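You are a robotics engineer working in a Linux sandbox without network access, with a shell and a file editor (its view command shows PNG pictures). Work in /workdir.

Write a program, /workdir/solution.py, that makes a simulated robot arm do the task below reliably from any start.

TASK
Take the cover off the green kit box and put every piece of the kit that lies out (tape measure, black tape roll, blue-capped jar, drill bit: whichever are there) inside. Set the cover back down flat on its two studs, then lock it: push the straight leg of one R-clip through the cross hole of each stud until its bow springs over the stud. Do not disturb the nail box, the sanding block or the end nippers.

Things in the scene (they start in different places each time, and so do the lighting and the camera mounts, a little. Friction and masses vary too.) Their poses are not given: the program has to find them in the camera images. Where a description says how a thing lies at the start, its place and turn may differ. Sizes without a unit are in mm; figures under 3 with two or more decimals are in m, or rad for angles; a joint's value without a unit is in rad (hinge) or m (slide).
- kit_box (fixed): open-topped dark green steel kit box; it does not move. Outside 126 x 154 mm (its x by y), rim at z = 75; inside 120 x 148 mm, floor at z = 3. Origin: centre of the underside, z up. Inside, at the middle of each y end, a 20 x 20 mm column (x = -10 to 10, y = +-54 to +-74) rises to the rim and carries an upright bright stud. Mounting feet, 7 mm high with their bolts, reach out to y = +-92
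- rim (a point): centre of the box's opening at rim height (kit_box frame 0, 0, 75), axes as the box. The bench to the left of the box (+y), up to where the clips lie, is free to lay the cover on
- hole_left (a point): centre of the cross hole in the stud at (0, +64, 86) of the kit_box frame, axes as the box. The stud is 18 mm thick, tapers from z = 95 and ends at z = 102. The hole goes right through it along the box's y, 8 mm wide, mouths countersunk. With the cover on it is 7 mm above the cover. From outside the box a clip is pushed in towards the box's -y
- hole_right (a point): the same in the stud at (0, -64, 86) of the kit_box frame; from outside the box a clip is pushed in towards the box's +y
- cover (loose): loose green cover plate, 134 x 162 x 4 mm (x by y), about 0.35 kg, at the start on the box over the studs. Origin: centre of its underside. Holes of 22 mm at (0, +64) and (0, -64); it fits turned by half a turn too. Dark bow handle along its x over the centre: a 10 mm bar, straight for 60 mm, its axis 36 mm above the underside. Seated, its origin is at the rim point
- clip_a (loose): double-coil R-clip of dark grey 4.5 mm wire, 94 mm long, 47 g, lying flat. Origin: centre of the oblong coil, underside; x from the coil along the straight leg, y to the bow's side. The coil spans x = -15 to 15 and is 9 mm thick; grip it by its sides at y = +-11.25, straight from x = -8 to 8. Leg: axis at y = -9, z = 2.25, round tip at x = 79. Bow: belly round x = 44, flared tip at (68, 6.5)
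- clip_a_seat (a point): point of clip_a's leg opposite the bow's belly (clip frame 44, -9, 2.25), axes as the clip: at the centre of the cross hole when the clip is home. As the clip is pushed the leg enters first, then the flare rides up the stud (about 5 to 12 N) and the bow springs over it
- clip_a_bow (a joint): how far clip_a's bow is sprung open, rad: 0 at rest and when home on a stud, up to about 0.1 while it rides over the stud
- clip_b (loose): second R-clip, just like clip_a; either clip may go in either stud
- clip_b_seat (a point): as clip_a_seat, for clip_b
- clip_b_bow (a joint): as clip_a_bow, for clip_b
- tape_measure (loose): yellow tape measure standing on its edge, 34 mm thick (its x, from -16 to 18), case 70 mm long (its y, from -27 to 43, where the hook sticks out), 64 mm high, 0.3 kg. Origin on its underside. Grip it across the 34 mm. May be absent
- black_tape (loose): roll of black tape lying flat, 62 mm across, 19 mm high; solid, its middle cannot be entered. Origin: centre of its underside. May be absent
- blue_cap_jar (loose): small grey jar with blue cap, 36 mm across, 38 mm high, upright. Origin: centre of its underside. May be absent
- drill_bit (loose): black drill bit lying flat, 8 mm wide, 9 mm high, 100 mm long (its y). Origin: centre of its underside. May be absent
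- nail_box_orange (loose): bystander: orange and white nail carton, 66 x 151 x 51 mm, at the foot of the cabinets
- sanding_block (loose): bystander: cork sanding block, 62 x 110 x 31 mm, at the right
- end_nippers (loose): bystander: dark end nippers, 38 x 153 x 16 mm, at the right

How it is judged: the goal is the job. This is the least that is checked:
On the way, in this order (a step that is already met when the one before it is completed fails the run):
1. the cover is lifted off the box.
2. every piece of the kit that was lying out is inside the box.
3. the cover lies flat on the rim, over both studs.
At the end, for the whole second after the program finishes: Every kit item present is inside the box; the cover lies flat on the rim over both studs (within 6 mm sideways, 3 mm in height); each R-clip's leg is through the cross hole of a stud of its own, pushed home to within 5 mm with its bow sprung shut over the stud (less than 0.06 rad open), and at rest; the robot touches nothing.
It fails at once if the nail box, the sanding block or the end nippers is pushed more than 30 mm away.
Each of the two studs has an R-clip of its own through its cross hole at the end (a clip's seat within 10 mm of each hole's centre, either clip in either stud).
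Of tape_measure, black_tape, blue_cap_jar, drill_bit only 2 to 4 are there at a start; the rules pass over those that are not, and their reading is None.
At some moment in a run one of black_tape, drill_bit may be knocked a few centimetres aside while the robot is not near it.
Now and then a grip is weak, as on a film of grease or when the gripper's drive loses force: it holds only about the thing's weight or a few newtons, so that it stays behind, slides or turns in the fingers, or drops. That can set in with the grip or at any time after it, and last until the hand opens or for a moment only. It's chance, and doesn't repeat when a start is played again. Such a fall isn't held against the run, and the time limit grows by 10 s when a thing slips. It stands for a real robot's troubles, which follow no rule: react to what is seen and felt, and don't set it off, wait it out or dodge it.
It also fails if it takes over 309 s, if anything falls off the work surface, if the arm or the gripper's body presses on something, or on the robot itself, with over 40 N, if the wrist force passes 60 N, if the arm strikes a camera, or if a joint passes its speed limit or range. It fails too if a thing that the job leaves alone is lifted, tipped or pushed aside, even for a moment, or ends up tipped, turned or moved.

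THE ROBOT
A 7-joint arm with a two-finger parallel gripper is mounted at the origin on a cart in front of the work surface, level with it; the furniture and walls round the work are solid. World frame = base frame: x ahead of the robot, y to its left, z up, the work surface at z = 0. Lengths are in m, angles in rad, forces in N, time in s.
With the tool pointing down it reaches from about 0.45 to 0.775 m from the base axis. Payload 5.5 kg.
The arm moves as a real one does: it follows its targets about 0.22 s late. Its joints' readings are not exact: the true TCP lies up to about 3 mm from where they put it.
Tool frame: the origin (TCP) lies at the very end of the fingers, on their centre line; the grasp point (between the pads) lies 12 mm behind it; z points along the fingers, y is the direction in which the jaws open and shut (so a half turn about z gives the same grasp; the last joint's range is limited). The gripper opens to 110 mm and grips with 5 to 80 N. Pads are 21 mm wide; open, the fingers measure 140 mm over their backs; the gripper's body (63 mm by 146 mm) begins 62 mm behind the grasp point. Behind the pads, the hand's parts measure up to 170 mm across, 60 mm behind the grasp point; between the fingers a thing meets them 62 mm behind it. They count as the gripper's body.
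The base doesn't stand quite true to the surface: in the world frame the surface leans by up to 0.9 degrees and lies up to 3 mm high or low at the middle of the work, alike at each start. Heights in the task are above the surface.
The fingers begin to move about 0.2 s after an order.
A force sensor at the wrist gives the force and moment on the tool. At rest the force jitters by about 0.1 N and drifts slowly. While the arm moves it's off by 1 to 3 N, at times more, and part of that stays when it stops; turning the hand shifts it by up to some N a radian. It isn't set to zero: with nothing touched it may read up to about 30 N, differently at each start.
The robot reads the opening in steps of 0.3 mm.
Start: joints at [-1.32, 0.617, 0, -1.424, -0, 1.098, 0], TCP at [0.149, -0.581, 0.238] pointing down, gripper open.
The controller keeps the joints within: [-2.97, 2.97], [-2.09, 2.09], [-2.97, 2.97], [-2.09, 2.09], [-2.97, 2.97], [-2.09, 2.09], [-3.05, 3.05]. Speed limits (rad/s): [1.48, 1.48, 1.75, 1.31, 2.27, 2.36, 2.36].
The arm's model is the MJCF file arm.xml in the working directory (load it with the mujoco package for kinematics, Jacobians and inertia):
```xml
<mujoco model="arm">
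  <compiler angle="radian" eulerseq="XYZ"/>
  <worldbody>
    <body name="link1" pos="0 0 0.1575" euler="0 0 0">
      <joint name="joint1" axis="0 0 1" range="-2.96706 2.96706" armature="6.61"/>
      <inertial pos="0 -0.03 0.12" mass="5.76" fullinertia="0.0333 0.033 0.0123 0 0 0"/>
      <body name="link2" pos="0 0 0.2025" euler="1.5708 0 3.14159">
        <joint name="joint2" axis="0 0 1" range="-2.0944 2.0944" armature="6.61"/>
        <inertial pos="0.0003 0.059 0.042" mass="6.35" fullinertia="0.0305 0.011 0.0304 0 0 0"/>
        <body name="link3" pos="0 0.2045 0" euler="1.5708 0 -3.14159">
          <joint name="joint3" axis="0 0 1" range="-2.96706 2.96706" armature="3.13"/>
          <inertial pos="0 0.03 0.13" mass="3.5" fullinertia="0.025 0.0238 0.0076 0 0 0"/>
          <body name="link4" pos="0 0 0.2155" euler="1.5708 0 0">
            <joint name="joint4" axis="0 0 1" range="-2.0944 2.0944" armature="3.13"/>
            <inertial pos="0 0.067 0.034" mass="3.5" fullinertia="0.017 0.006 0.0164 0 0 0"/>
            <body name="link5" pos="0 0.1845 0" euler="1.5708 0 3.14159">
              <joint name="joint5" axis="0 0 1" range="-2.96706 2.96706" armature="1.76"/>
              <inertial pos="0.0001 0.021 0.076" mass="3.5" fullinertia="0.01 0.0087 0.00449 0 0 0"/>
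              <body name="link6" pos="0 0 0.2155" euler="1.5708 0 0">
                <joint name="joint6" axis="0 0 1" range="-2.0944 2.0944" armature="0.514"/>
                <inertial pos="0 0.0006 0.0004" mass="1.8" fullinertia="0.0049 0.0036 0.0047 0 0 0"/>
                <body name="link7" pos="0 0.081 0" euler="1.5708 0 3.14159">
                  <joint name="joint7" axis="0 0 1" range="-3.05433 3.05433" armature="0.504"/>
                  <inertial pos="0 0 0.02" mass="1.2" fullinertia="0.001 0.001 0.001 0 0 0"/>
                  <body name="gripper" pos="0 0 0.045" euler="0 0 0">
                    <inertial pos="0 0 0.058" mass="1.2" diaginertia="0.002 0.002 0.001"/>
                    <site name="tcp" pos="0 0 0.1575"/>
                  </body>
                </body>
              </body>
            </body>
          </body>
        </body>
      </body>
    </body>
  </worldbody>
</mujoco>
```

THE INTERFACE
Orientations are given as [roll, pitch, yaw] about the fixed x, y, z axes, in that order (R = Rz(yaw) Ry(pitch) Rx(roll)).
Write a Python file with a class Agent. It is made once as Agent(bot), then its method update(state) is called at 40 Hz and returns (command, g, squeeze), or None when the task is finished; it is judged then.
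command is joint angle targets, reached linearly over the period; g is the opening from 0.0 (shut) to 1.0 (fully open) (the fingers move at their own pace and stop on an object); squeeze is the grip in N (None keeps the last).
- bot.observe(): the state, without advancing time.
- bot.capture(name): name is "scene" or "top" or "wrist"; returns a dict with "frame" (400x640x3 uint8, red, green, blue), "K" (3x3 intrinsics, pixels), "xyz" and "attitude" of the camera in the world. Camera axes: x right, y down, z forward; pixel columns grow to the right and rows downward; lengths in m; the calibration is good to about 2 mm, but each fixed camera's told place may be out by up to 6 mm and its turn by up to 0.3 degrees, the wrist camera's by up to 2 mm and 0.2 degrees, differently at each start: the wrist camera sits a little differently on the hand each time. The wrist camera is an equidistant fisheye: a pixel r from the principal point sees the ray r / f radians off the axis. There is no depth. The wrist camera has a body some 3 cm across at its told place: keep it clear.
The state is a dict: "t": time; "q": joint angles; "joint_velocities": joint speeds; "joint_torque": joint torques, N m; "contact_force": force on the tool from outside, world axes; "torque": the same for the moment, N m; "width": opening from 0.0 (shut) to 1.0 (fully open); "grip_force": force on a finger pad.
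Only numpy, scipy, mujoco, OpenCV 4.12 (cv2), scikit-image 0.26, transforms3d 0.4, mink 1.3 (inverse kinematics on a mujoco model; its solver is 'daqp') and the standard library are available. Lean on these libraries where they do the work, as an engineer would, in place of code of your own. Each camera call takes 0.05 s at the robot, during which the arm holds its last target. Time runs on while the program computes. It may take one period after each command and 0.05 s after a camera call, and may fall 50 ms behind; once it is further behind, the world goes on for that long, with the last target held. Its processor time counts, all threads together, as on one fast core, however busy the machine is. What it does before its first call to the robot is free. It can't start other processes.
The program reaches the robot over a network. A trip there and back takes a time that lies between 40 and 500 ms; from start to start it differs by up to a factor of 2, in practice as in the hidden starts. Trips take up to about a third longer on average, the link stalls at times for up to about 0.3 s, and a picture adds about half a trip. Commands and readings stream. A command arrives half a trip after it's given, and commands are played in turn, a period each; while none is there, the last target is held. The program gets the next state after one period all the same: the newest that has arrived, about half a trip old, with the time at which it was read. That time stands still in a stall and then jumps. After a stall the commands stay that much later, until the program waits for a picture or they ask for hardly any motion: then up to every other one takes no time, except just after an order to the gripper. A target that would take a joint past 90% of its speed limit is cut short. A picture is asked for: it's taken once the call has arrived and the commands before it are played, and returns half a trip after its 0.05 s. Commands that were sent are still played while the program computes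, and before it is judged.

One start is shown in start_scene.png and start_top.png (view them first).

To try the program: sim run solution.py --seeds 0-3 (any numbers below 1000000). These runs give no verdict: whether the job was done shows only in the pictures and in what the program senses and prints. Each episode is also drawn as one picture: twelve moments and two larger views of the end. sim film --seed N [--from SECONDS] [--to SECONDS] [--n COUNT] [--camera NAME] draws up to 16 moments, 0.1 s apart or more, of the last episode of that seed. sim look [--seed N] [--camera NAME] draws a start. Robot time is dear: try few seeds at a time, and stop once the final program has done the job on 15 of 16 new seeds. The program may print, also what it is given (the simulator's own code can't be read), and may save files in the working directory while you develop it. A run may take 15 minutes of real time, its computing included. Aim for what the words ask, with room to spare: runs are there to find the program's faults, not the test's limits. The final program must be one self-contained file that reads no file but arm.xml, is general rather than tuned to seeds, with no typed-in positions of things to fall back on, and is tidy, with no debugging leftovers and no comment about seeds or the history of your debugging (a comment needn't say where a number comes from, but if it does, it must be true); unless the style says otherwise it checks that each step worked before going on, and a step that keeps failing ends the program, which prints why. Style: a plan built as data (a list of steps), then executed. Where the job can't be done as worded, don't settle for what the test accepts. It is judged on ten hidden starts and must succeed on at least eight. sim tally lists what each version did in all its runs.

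View /workdir/start_scene.png

View /workdir/start_top.png

```bash
cd /workdir; ls -la; sim --help; nproc; python -V; cat arm.xml | head -5
```

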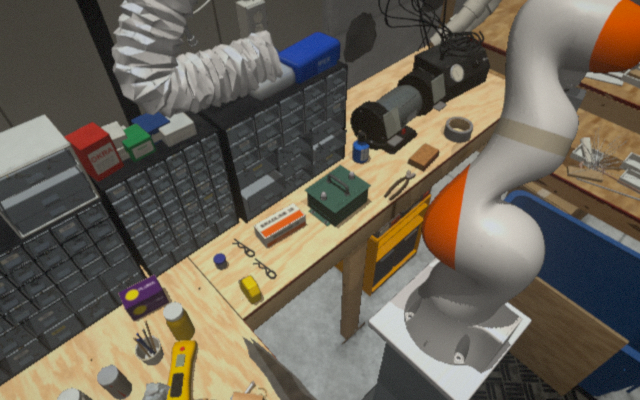

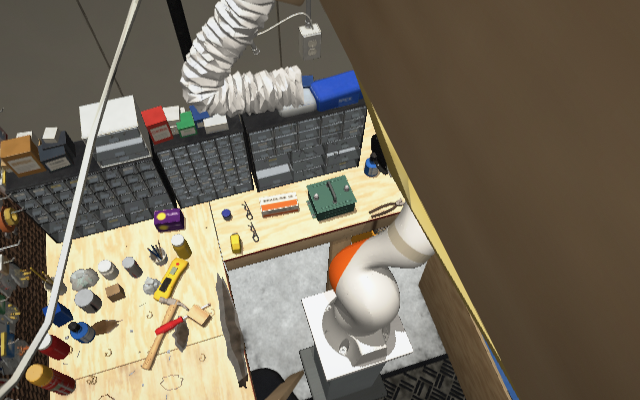

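```text
total 804
drwxr-xr-x  3 agent agent   4096 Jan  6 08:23 .
drwxr-xr-x 23 root  root    4096 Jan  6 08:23 ..
-rw-r--r--  1 agent agent   2241 Jan  1  1970 arm.xml
drwxr-xr-x  2 agent agent   4096 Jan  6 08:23 pics
-rw-r--r--  1 agent agent 444629 Jan  1  1970 start_scene.png
-rw-r--r--  1 agent agent 358987 Jan  1  1970 start_top.png
usage: sim [-h] {run,look,film,tally} ...

positional arguments:
  {run,look,film,tally}

options:
  -h, --help            show this help message and exit
4
Python 3.13.15
<mujoco model="arm">
  <compiler angle="radian" eulerseq="XYZ"/>
  <worldbody>
    <body name="link1" pos="0 0 0.1575" euler="0 0 0">
      <joint name="joint1" axis="0 0 1" range="-2.96706 2.96706" armature="6.61"/>
```

```bash
cd /workdir; for c in run look film tally; do sim $c --help; done; ls pics; sim look --seed 0 --camera wrist; sim look --seed 1; sim look --seed 2 --camera top; ls pics
```

```text
usage: sim run [-h] [--seeds SEEDS] [--film] program

positional arguments:
  program

options:
  -h, --help     show this help message and exit
  --seeds SEEDS
  --film
usage: sim look [-h] [--seed SEED] [--camera CAMERA]

options:
  -h, --help       show this help message and exit
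  --seed SEED
  --camera CAMERA
usage: sim film [-h] [--seed SEED] [--from START] [--to STOP] [--n N]
                [--camera CAMERA]

options:
  -h, --help       show this help message and exit
  --seed SEED
  --from START
  --to STOP
  --n N
  --camera CAMERA
usage: sim tally [-h] [program]

positional arguments:
  program

options:
  -h, --help  show this help message and exit
picture: /workdir/pics/look_1.png
picture: /workdir/pics/look_2.png
picture: /workdir/pics/look_3.png
look_1.png
look_2.png
look_3.png
```

View /workdir/pics/look_1.png

View /workdir/pics/look_2.png

View /workdir/pics/look_3.png

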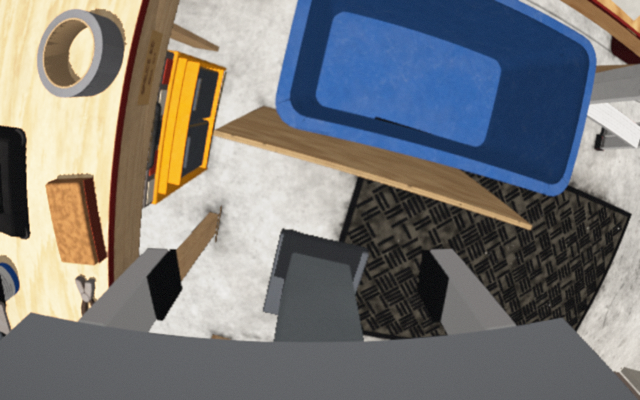

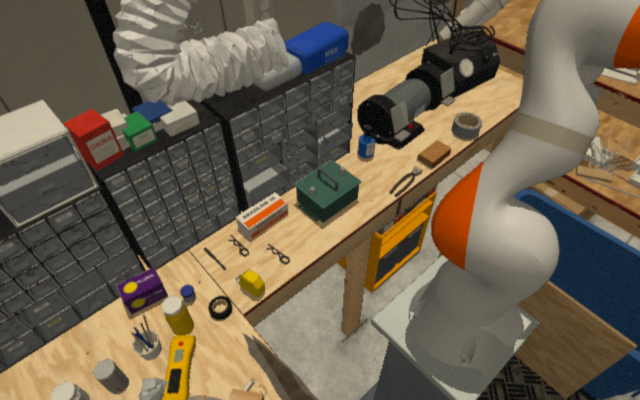

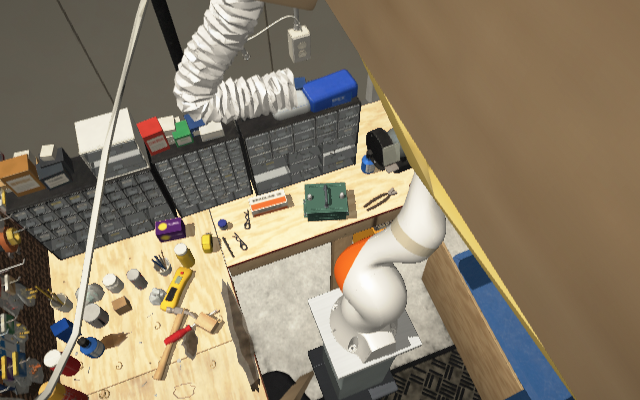

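```bash
cd /workdir; mkdir -p dev data; cat > dev/probe0.py <<'E'
import numpy as np, pickle, time, os
class Agent:
    def __init__(s,bot):
        s.bot=bot
    def update(s,st):
        d={n:s.bot.capture(n) for n in ('scene','top','wrist')}
        d['state']=st
        print(st, s.bot.observe()['t'])
        for n in ('scene','top','wrist'): print(n,{k:v for k,v in d[n].items() if k!='frame'})
        pickle.dump(d,open('data/p0_%d.pkl'%(time.time()*1000),'wb'))
        return None
E
time sim run dev/probe0.py --seeds 0-7; ls data pics
```

```text
seed 0: ran (2.04 s)
  peaks (forces smoothed over 0.04 s; joint_speed as a share of its limit): {'wrist_N': 0.03, 'joint_speed': 0.0}
  printed:
    {'t': 0.0, 'q': array([-1.32000118e+00,  6.17299494e-01,  2.26324574e-06, -1.42439915e+00,
            5.79438661e-08,  1.09829552e+00,  2.45197975e-06]), 'joint_velocities': array([-1.94150840e-03, -6.11152008e-04, -1.47030695e-03,  6.12665618e-05,
            8.07560301e-04,  3.06892129e-03,  2.85155111e-04]), 'joint_torque': array([ 3.75448649e-01, -6.02129760e+01, -2.83088174e-01,  2.48036413e+01,
           -6.10522777e-01, -1.96116296e-02,  1.46361914e-02]), 'contact_force': array([ 2.51146051,  4.52087869, -7.55294211]), 'torque': array([ 0.15087853, -0.15878552, -0.04618455]), 'grip_force': 0.0, 'width': 0.9988235294117647} 0.6583
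    scene {'K': array([[432.98802391,   0.        , 321.69127708],
           [  0.        , 432.98802391, 194.99701845],
           [  0.        ,   0.        ,   1.        ]]), 'xyz': array([-0.1583906 ,  0.58017055,  1.05064811]), 'attitude': array([-2.41644837,  0.01477307, -2.35267964])}
    top {'K': array([[469.91563553,   0.        , 315.51056714],
           [  0.        , 469.91563553, 203.12568058],
           [  0.        ,   0.        ,   1.        ]]), 'xyz': array([-0.40238109,  0.33690053,  1.64677734]), 'attitude': array([-2.59263378, -0.00440636, -1.91349864])}
    wrist {'K': array([[351.1531779 ,   0.        , 312.34297496],
           [  0.        , 351.1531779 , 200.4402412 ],
           [  0.        ,   0.        ,   1.        ]]), 'xyz': array([ 0.15995206, -0.65348974,  0.37545721]), 'attitude': array([ 2.85553874e+00, -2.19713493e-04, -2.89059695e+00])}
seed 1: ran (2.19 s)
  peaks (forces smoothed over 0.04 s; joint_speed as a share of its limit): {'wrist_N': 0.03, 'joint_speed': 0.0}
  printed:
    {'t': 0.0, 'q': array([-1.31999971e+00,  6.17300843e-01,  2.11927249e-07, -1.42440061e+00,
            4.73458634e-07,  1.09829942e+00, -4.55386664e-07]), 'joint_velocities': array([-1.67789516e-03,  5.83312377e-05,  1.96903977e-03,  1.62078957e-03,
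            1.03384768e-03,  1.70056277e-03,  8.01621499e-04]), 'joint_torque': array([ 3.77582637e-01, -6.01970971e+01, -2.75454610e-01,  2.48225433e+01,
           -5.96378057e-01, -1.35130206e-02,  1.43875705e-02]), 'contact_force': array([ 0.58865255, -4.52816521, -1.95351767]), 'torque': array([-0.05337284, -0.00721338, -0.01158957]), 'grip_force': 0.0, 'width': 0.9988235294117647} 0.775
    scene {'K': array([[432.98802391,   0.        , 321.69127708],
           [  0.        , 432.98802391, 194.99701845],
           [  0.        ,   0.        ,   1.        ]]), 'xyz': array([-0.14220087,  0.59855133,  1.0532309 ]), 'attitude': array([-2.41244858e+00,  1.11083781e-03, -2.30359754e+00])}
    top {'K': array([[469.91563553,   0.        , 315.51056714],
           [  0.        , 469.91563553, 203.12568058],
           [  0.        ,   0.        ,   1.        ]]), 'xyz': array([-0.40263672,  0.32621688,  1.64227875]), 'attitude': array([-2.60691092,  0.01152604, -1.95465429])}
    wrist {'K': array([[351.1531779 ,   0.        , 312.34297496],
           [  0.        , 351.1531779 , 200.4402412 ],
           [  0.        ,   0.        ,   1.        ]]), 'xyz': array([ 0.15995139, -0.65348989,  0.37545732]), 'attitude': array([ 2.85553882e+00, -2.19741167e-04, -2.89059683e+00])}
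seed 2: ran (2.14 s)
  peaks (forces smoothed over 0.04 s; joint_speed as a share of its limit): {'wrist_N': 0.03, 'joint_speed': 0.0}
  printed:
    {'t': 0.0, 'q': array([-1.31999773e+00,  6.17300893e-01,  1.15795879e-06, -1.42439929e+00,
           -1.12685911e-06,  1.09830060e+00,  5.24888642e-07]), 'joint_velocities': array([ 0.00098496,  0.00077759,  0.001103  , -0.00125297,  0.00081131,
            0.00078074,  0.00024438]), 'joint_torque': array([ 3.75162187e-01, -6.02116722e+01, -2.99186877e-01,  2.48034681e+01,
           -6.06172584e-01, -1.85339514e-02, -2.53934627e-03]), 'contact_force': array([-0.19051249, -1.54604812, -6.53982084]), 'torque': array([-0.00147918,  0.10061745, -0.02473007]), 'grip_force': 0.0, 'width': 0.9988235294117647} 0.7667
    scene {'K': array([[432.98802391,   0.        , 321.69127708],
           [  0.        , 432.98802391, 194.99701845],
           [  0.        ,   0.        ,   1.        ]]), 'xyz': array([-0.16299448,  0.57985727,  1.05927268]), 'attitude': array([-2.41640993, -0.00348395, -2.31352963])}
    top {'K': array([[469.91563553,   0.        , 315.51056714],
           [  0.        , 469.91563553, 203.12568058],
           [  0.        ,   0.        ,   1.        ]]), 'xyz': array([-0.41615969,  0.31864759,  1.67123272]), 'attitude': array([-2.60088336,  0.01617221, -1.93944874])}
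    wrist {'K': array([[351.1531779 ,   0.        , 312.34297496],
           [  0.        , 351.1531779 , 200.4402412 ],
           [  0.        ,   0.        ,   1.        ]]), 'xyz': array([ 0.15995184, -0.65349012,  0.37545685]), 'attitude': array([ 2.85553898e+00, -2.19619744e-04, -2.89059705e+00])}
seed 3: ran (2.01 s)
  peaks (forces smoothed over 0.04 s; joint_speed as a share of its limit): {'wrist_N': 0.03, 'joint_speed': 0.0}
  printed:
    {'t': 0.0, 'q': array([-1.31999916e+00,  6.17300628e-01, -3.11180072e-07, -1.42439946e+00,
            2.45315109e-06,  1.09829864e+00,  9.88709274e-07]), 'joint_velocities': array([ 4.39696410e-05,  1.13337680e-03, -3.33087363e-04, -8.33237875e-04,
           -6.20682240e-05, -7.64661698e-04,  9.28828153e-06]), 'joint_torque': array([ 3.91283407e-01, -6.02048913e+01, -2.90896680e-01,  2.47889666e+01,
           -6.06585406e-01, -9.31744113e-03,  1.77015642e-02]), 'contact_force': array([2.20024323, 0.13979392, 0.49580351]), 'torque': array([ 0.00421822, -0.03034047, -0.02165089]), 'grip_force': 0.0, 'width': 0.9988235294117647} 0.6417
    scene {'K': array([[432.98802391,   0.        , 321.69127708],
           [  0.        , 432.98802391, 194.99701845],
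           [  0.        ,   0.        ,   1.        ]]), 'xyz': array([-0.15341143,  0.59152684,  1.06348686]), 'attitude': array([-2.41568015, -0.01963311, -2.28930012])}
    top {'K': array([[469.91563553,   0.        , 315.51056714],
           [  0.        , 469.91563553, 203.12568058],
           [  0.        ,   0.        ,   1.        ]]), 'xyz': array([-0.40094582,  0.31822942,  1.6660409 ]), 'attitude': array([-2.60520231e+00,  1.99323387e-03, -1.92301947e+00])}
    wrist {'K': array([[351.1531779 ,   0.        , 312.34297496],
           [  0.        , 351.1531779 , 200.4402412 ],
           [  0.        ,   0.        ,   1.        ]]), 'xyz': array([ 0.15995202, -0.65348968,  0.37545731]), 'attitude': array([ 2.85553879e+00, -2.19744448e-04, -2.89059695e+00])}
seed 4: ran (2.1 s)
  peaks (forces smoothed over 0.04 s; joint_speed as a share of its limit): {'wrist_N': 0.03, 'joint_speed': 0.0}
  printed:
    {'t': 0.0, 'q': array([-1.31999937e+00,  6.17300904e-01,  7.42598133e-07, -1.42439828e+00,
            7.80290380e-07,  1.09829854e+00, -2.20325452e-06]), 'joint_velocities': array([-6.60012252e-04, -6.65088617e-04, -8.04940853e-04,  4.86423022e-04,
            6.29325879e-04, -2.89086910e-05,  4.61424213e-06]), 'joint_torque': array([ 3.80860605e-01, -6.02245230e+01, -2.96699344e-01,  2.48063801e+01,
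           -6.13808913e-01,  2.37029334e-03, -6.38600707e-03]), 'contact_force': array([-5.64447992, -0.60730907, -1.62964723]), 'torque': array([ 0.00031207,  0.18135446, -0.04082329]), 'grip_force': 0.0, 'width': 0.9988235294117647} 0.7417
    scene {'K': array([[432.98802391,   0.        , 321.69127708],
           [  0.        , 432.98802391, 194.99701845],
           [  0.        ,   0.        ,   1.        ]]), 'xyz': array([-0.14684202,  0.60231877,  1.07492516]), 'attitude': array([-2.41922837, -0.00939028, -2.31789513])}
    top {'K': array([[469.91563553,   0.        , 315.51056714],
           [  0.        , 469.91563553, 203.12568058],
           [  0.        ,   0.        ,   1.        ]]), 'xyz': array([-0.40047085,  0.32442888,  1.63885827]), 'attitude': array([-2.59162427,  0.01293075, -1.95115177])}
    wrist {'K': array([[351.1531779 ,   0.        , 312.34297496],
           [  0.        , 351.1531779 , 200.4402412 ],
           [  0.        ,   0.        ,   1.        ]]), 'xyz': array([ 0.15995097, -0.65348992,  0.37545736]), 'attitude': array([ 2.85553884e+00, -2.19639753e-04, -2.89059681e+00])}
seed 5: ran (2.35 s)
  peaks (forces smoothed over 0.04 s; joint_speed as a share of its limit): {'wrist_N': 0.03, 'joint_speed': 0.0}
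  printed:
    {'t': 0.0, 'q': array([-1.31999905e+00,  6.17299345e-01,  3.60129047e-07, -1.42440170e+00,
            1.05971366e-06,  1.09829669e+00, -2.64876118e-06]), 'joint_velocities': array([-1.02300205e-03, -1.46253444e-03,  5.70855251e-04,  3.31644556e-05,
            7.32543354e-04, -1.94143158e-03, -1.04057313e-03]), 'joint_torque': array([ 3.87483654e-01, -6.02283797e+01, -2.82146083e-01,  2.47816577e+01,
           -6.16674298e-01, -2.24774497e-02,  2.11161291e-02]), 'contact_force': array([ 0.90716978, -5.27111918, -1.07671427]), 'torque': array([-0.29121075, -0.08267314,  0.16942573]), 'grip_force': 0.0, 'width': 0.9988235294117647} 0.9667
    scene {'K': array([[432.98802391,   0.        , 321.69127708],
           [  0.        , 432.98802391, 194.99701845],
           [  0.        ,   0.        ,   1.        ]]), 'xyz': array([-0.15147888,  0.60782838,  1.05190887]), 'attitude': array([-2.38833943,  0.00425557, -2.31012392])}
    top {'K': array([[469.91563553,   0.        , 315.51056714],
           [  0.        , 469.91563553, 203.12568058],
           [  0.        ,   0.        ,   1.        ]]), 'xyz': array([-0.42583819,  0.32456685,  1.66904745]), 'attitude': array([-2.5899079 ,  0.00730663, -1.93148425])}
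    wrist {'K': array([[351.1531779 ,   0.        , 312.34297496],
           [  0.        , 351.1531779 , 200.4402412 ],
           [  0.        ,   0.        ,   1.        ]]), 'xyz': array([ 0.15995238, -0.65348999,  0.37545686]), 'attitude': array([ 2.85553890e+00, -2.19638442e-04, -2.89059688e+00])}
seed 6: ran (1.98 s)
  peaks (forces smoothed over 0.04 s; joint_speed as a share of its limit): {'wrist_N': 0.03, 'joint_speed': 0.0}
  printed:
    {'t': 0.0, 'q': array([-1.32000132e+00,  6.17299103e-01,  3.07000541e-07, -1.42440009e+00,
           -1.61568878e-06,  1.09830034e+00, -1.03778492e-07]), 'joint_velocities': array([-1.99575594e-05, -8.06212435e-04, -5.52601328e-04,  6.19764929e-04,
            3.04841848e-04, -1.39046323e-04,  1.75333550e-04]), 'joint_torque': array([ 3.94326681e-01, -6.01979200e+01, -2.82410516e-01,  2.48064898e+01,
           -6.23690778e-01, -1.03946404e-02,  3.30123428e-03]), 'contact_force': array([-2.23348232,  6.113325  ,  0.65521334]), 'torque': array([0.17261238, 0.04514837, 0.16844382]), 'grip_force': 0.0, 'width': 0.9988235294117647} 0.625
    scene {'K': array([[432.98802391,   0.        , 321.69127708],
           [  0.        , 432.98802391, 194.99701845],
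           [  0.        ,   0.        ,   1.        ]]), 'xyz': array([-0.14048478,  0.60800407,  1.07591407]), 'attitude': array([-2.40961211,  0.01208579, -2.33835615])}
    top {'K': array([[469.91563553,   0.        , 315.51056714],
           [  0.        , 469.91563553, 203.12568058],
           [  0.        ,   0.        ,   1.        ]]), 'xyz': array([-0.41805206,  0.30584187,  1.66986141]), 'attitude': array([-2.60564406, -0.01357429, -1.88592768])}
    wrist {'K': array([[351.1531779 ,   0.        , 312.34297496],
           [  0.        , 351.1531779 , 200.4402412 ],
           [  0.        ,   0.        ,   1.        ]]), 'xyz': array([ 0.1599515 , -0.65348977,  0.37545737]), 'attitude': array([ 2.85553879e+00, -2.19744448e-04, -2.89059695e+00])}
seed 7: ran (2.21 s)
  peaks (forces smoothed over 0.04 s; joint_speed as a share of its limit): {'wrist_N': 0.03, 'joint_speed': 0.0}
  printed:
    {'t': 0.0, 'q': array([-1.32000078e+00,  6.17300955e-01, -6.40636867e-09, -1.42440226e+00,
            7.92147896e-07,  1.09829717e+00, -1.81095364e-07]), 'joint_velocities': array([-5.71938530e-05,  2.93681787e-04,  1.50203565e-03, -9.71878565e-04,
            6.02230179e-04,  1.03746074e-03, -6.70458704e-04]), 'joint_torque': array([ 4.08030570e-01, -6.02226827e+01, -3.08819573e-01,  2.48211840e+01,
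           -6.14976419e-01, -3.66830621e-02,  1.58032567e-02]), 'contact_force': array([ 1.30396391, -4.27526278,  0.4369905 ]), 'torque': array([-0.09856214, -0.02295288,  0.04250947]), 'grip_force': 0.0, 'width': 0.9988235294117647} 0.8333
    scene {'K': array([[432.98802391,   0.        , 321.69127708],
           [  0.        , 432.98802391, 194.99701845],
           [  0.        ,   0.        ,   1.        ]]), 'xyz': array([-0.17234221,  0.58684358,  1.04771104]), 'attitude': array([-2.38420834,  0.00559857, -2.31357724])}
    top {'K': array([[469.91563553,   0.        , 315.51056714],
           [  0.        , 469.91563553, 203.12568058],
           [  0.        ,   0.        ,   1.        ]]), 'xyz': array([-0.40134   ,  0.33514757,  1.63900446]), 'attitude': array([-2.59150188,  0.01135286, -1.97445676])}
    wrist {'K': array([[351.1531779 ,   0.        , 312.34297496],
           [  0.        , 351.1531779 , 200.4402412 ],
           [  0.        ,   0.        ,   1.        ]]), 'xyz': array([ 0.15995029, -0.65348975,  0.37545802]), 'attitude': array([ 2.85553898e+00, -2.19600941e-04, -2.89059698e+00])}
8 run
data:
p0_1799223941141.pkl
p0_1799223941243.pkl
p0_1799223942006.pkl
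p0_1799223942622.pkl
p0_1799223956335.pkl
p0_1799223957675.pkl
p0_1799223958413.pkl
p0_1799223960271.pkl

pics:
look_1.png
look_2.png
look_3.png

real	0m36.015s
user	0m0.050s
sys	0m0.015s
```

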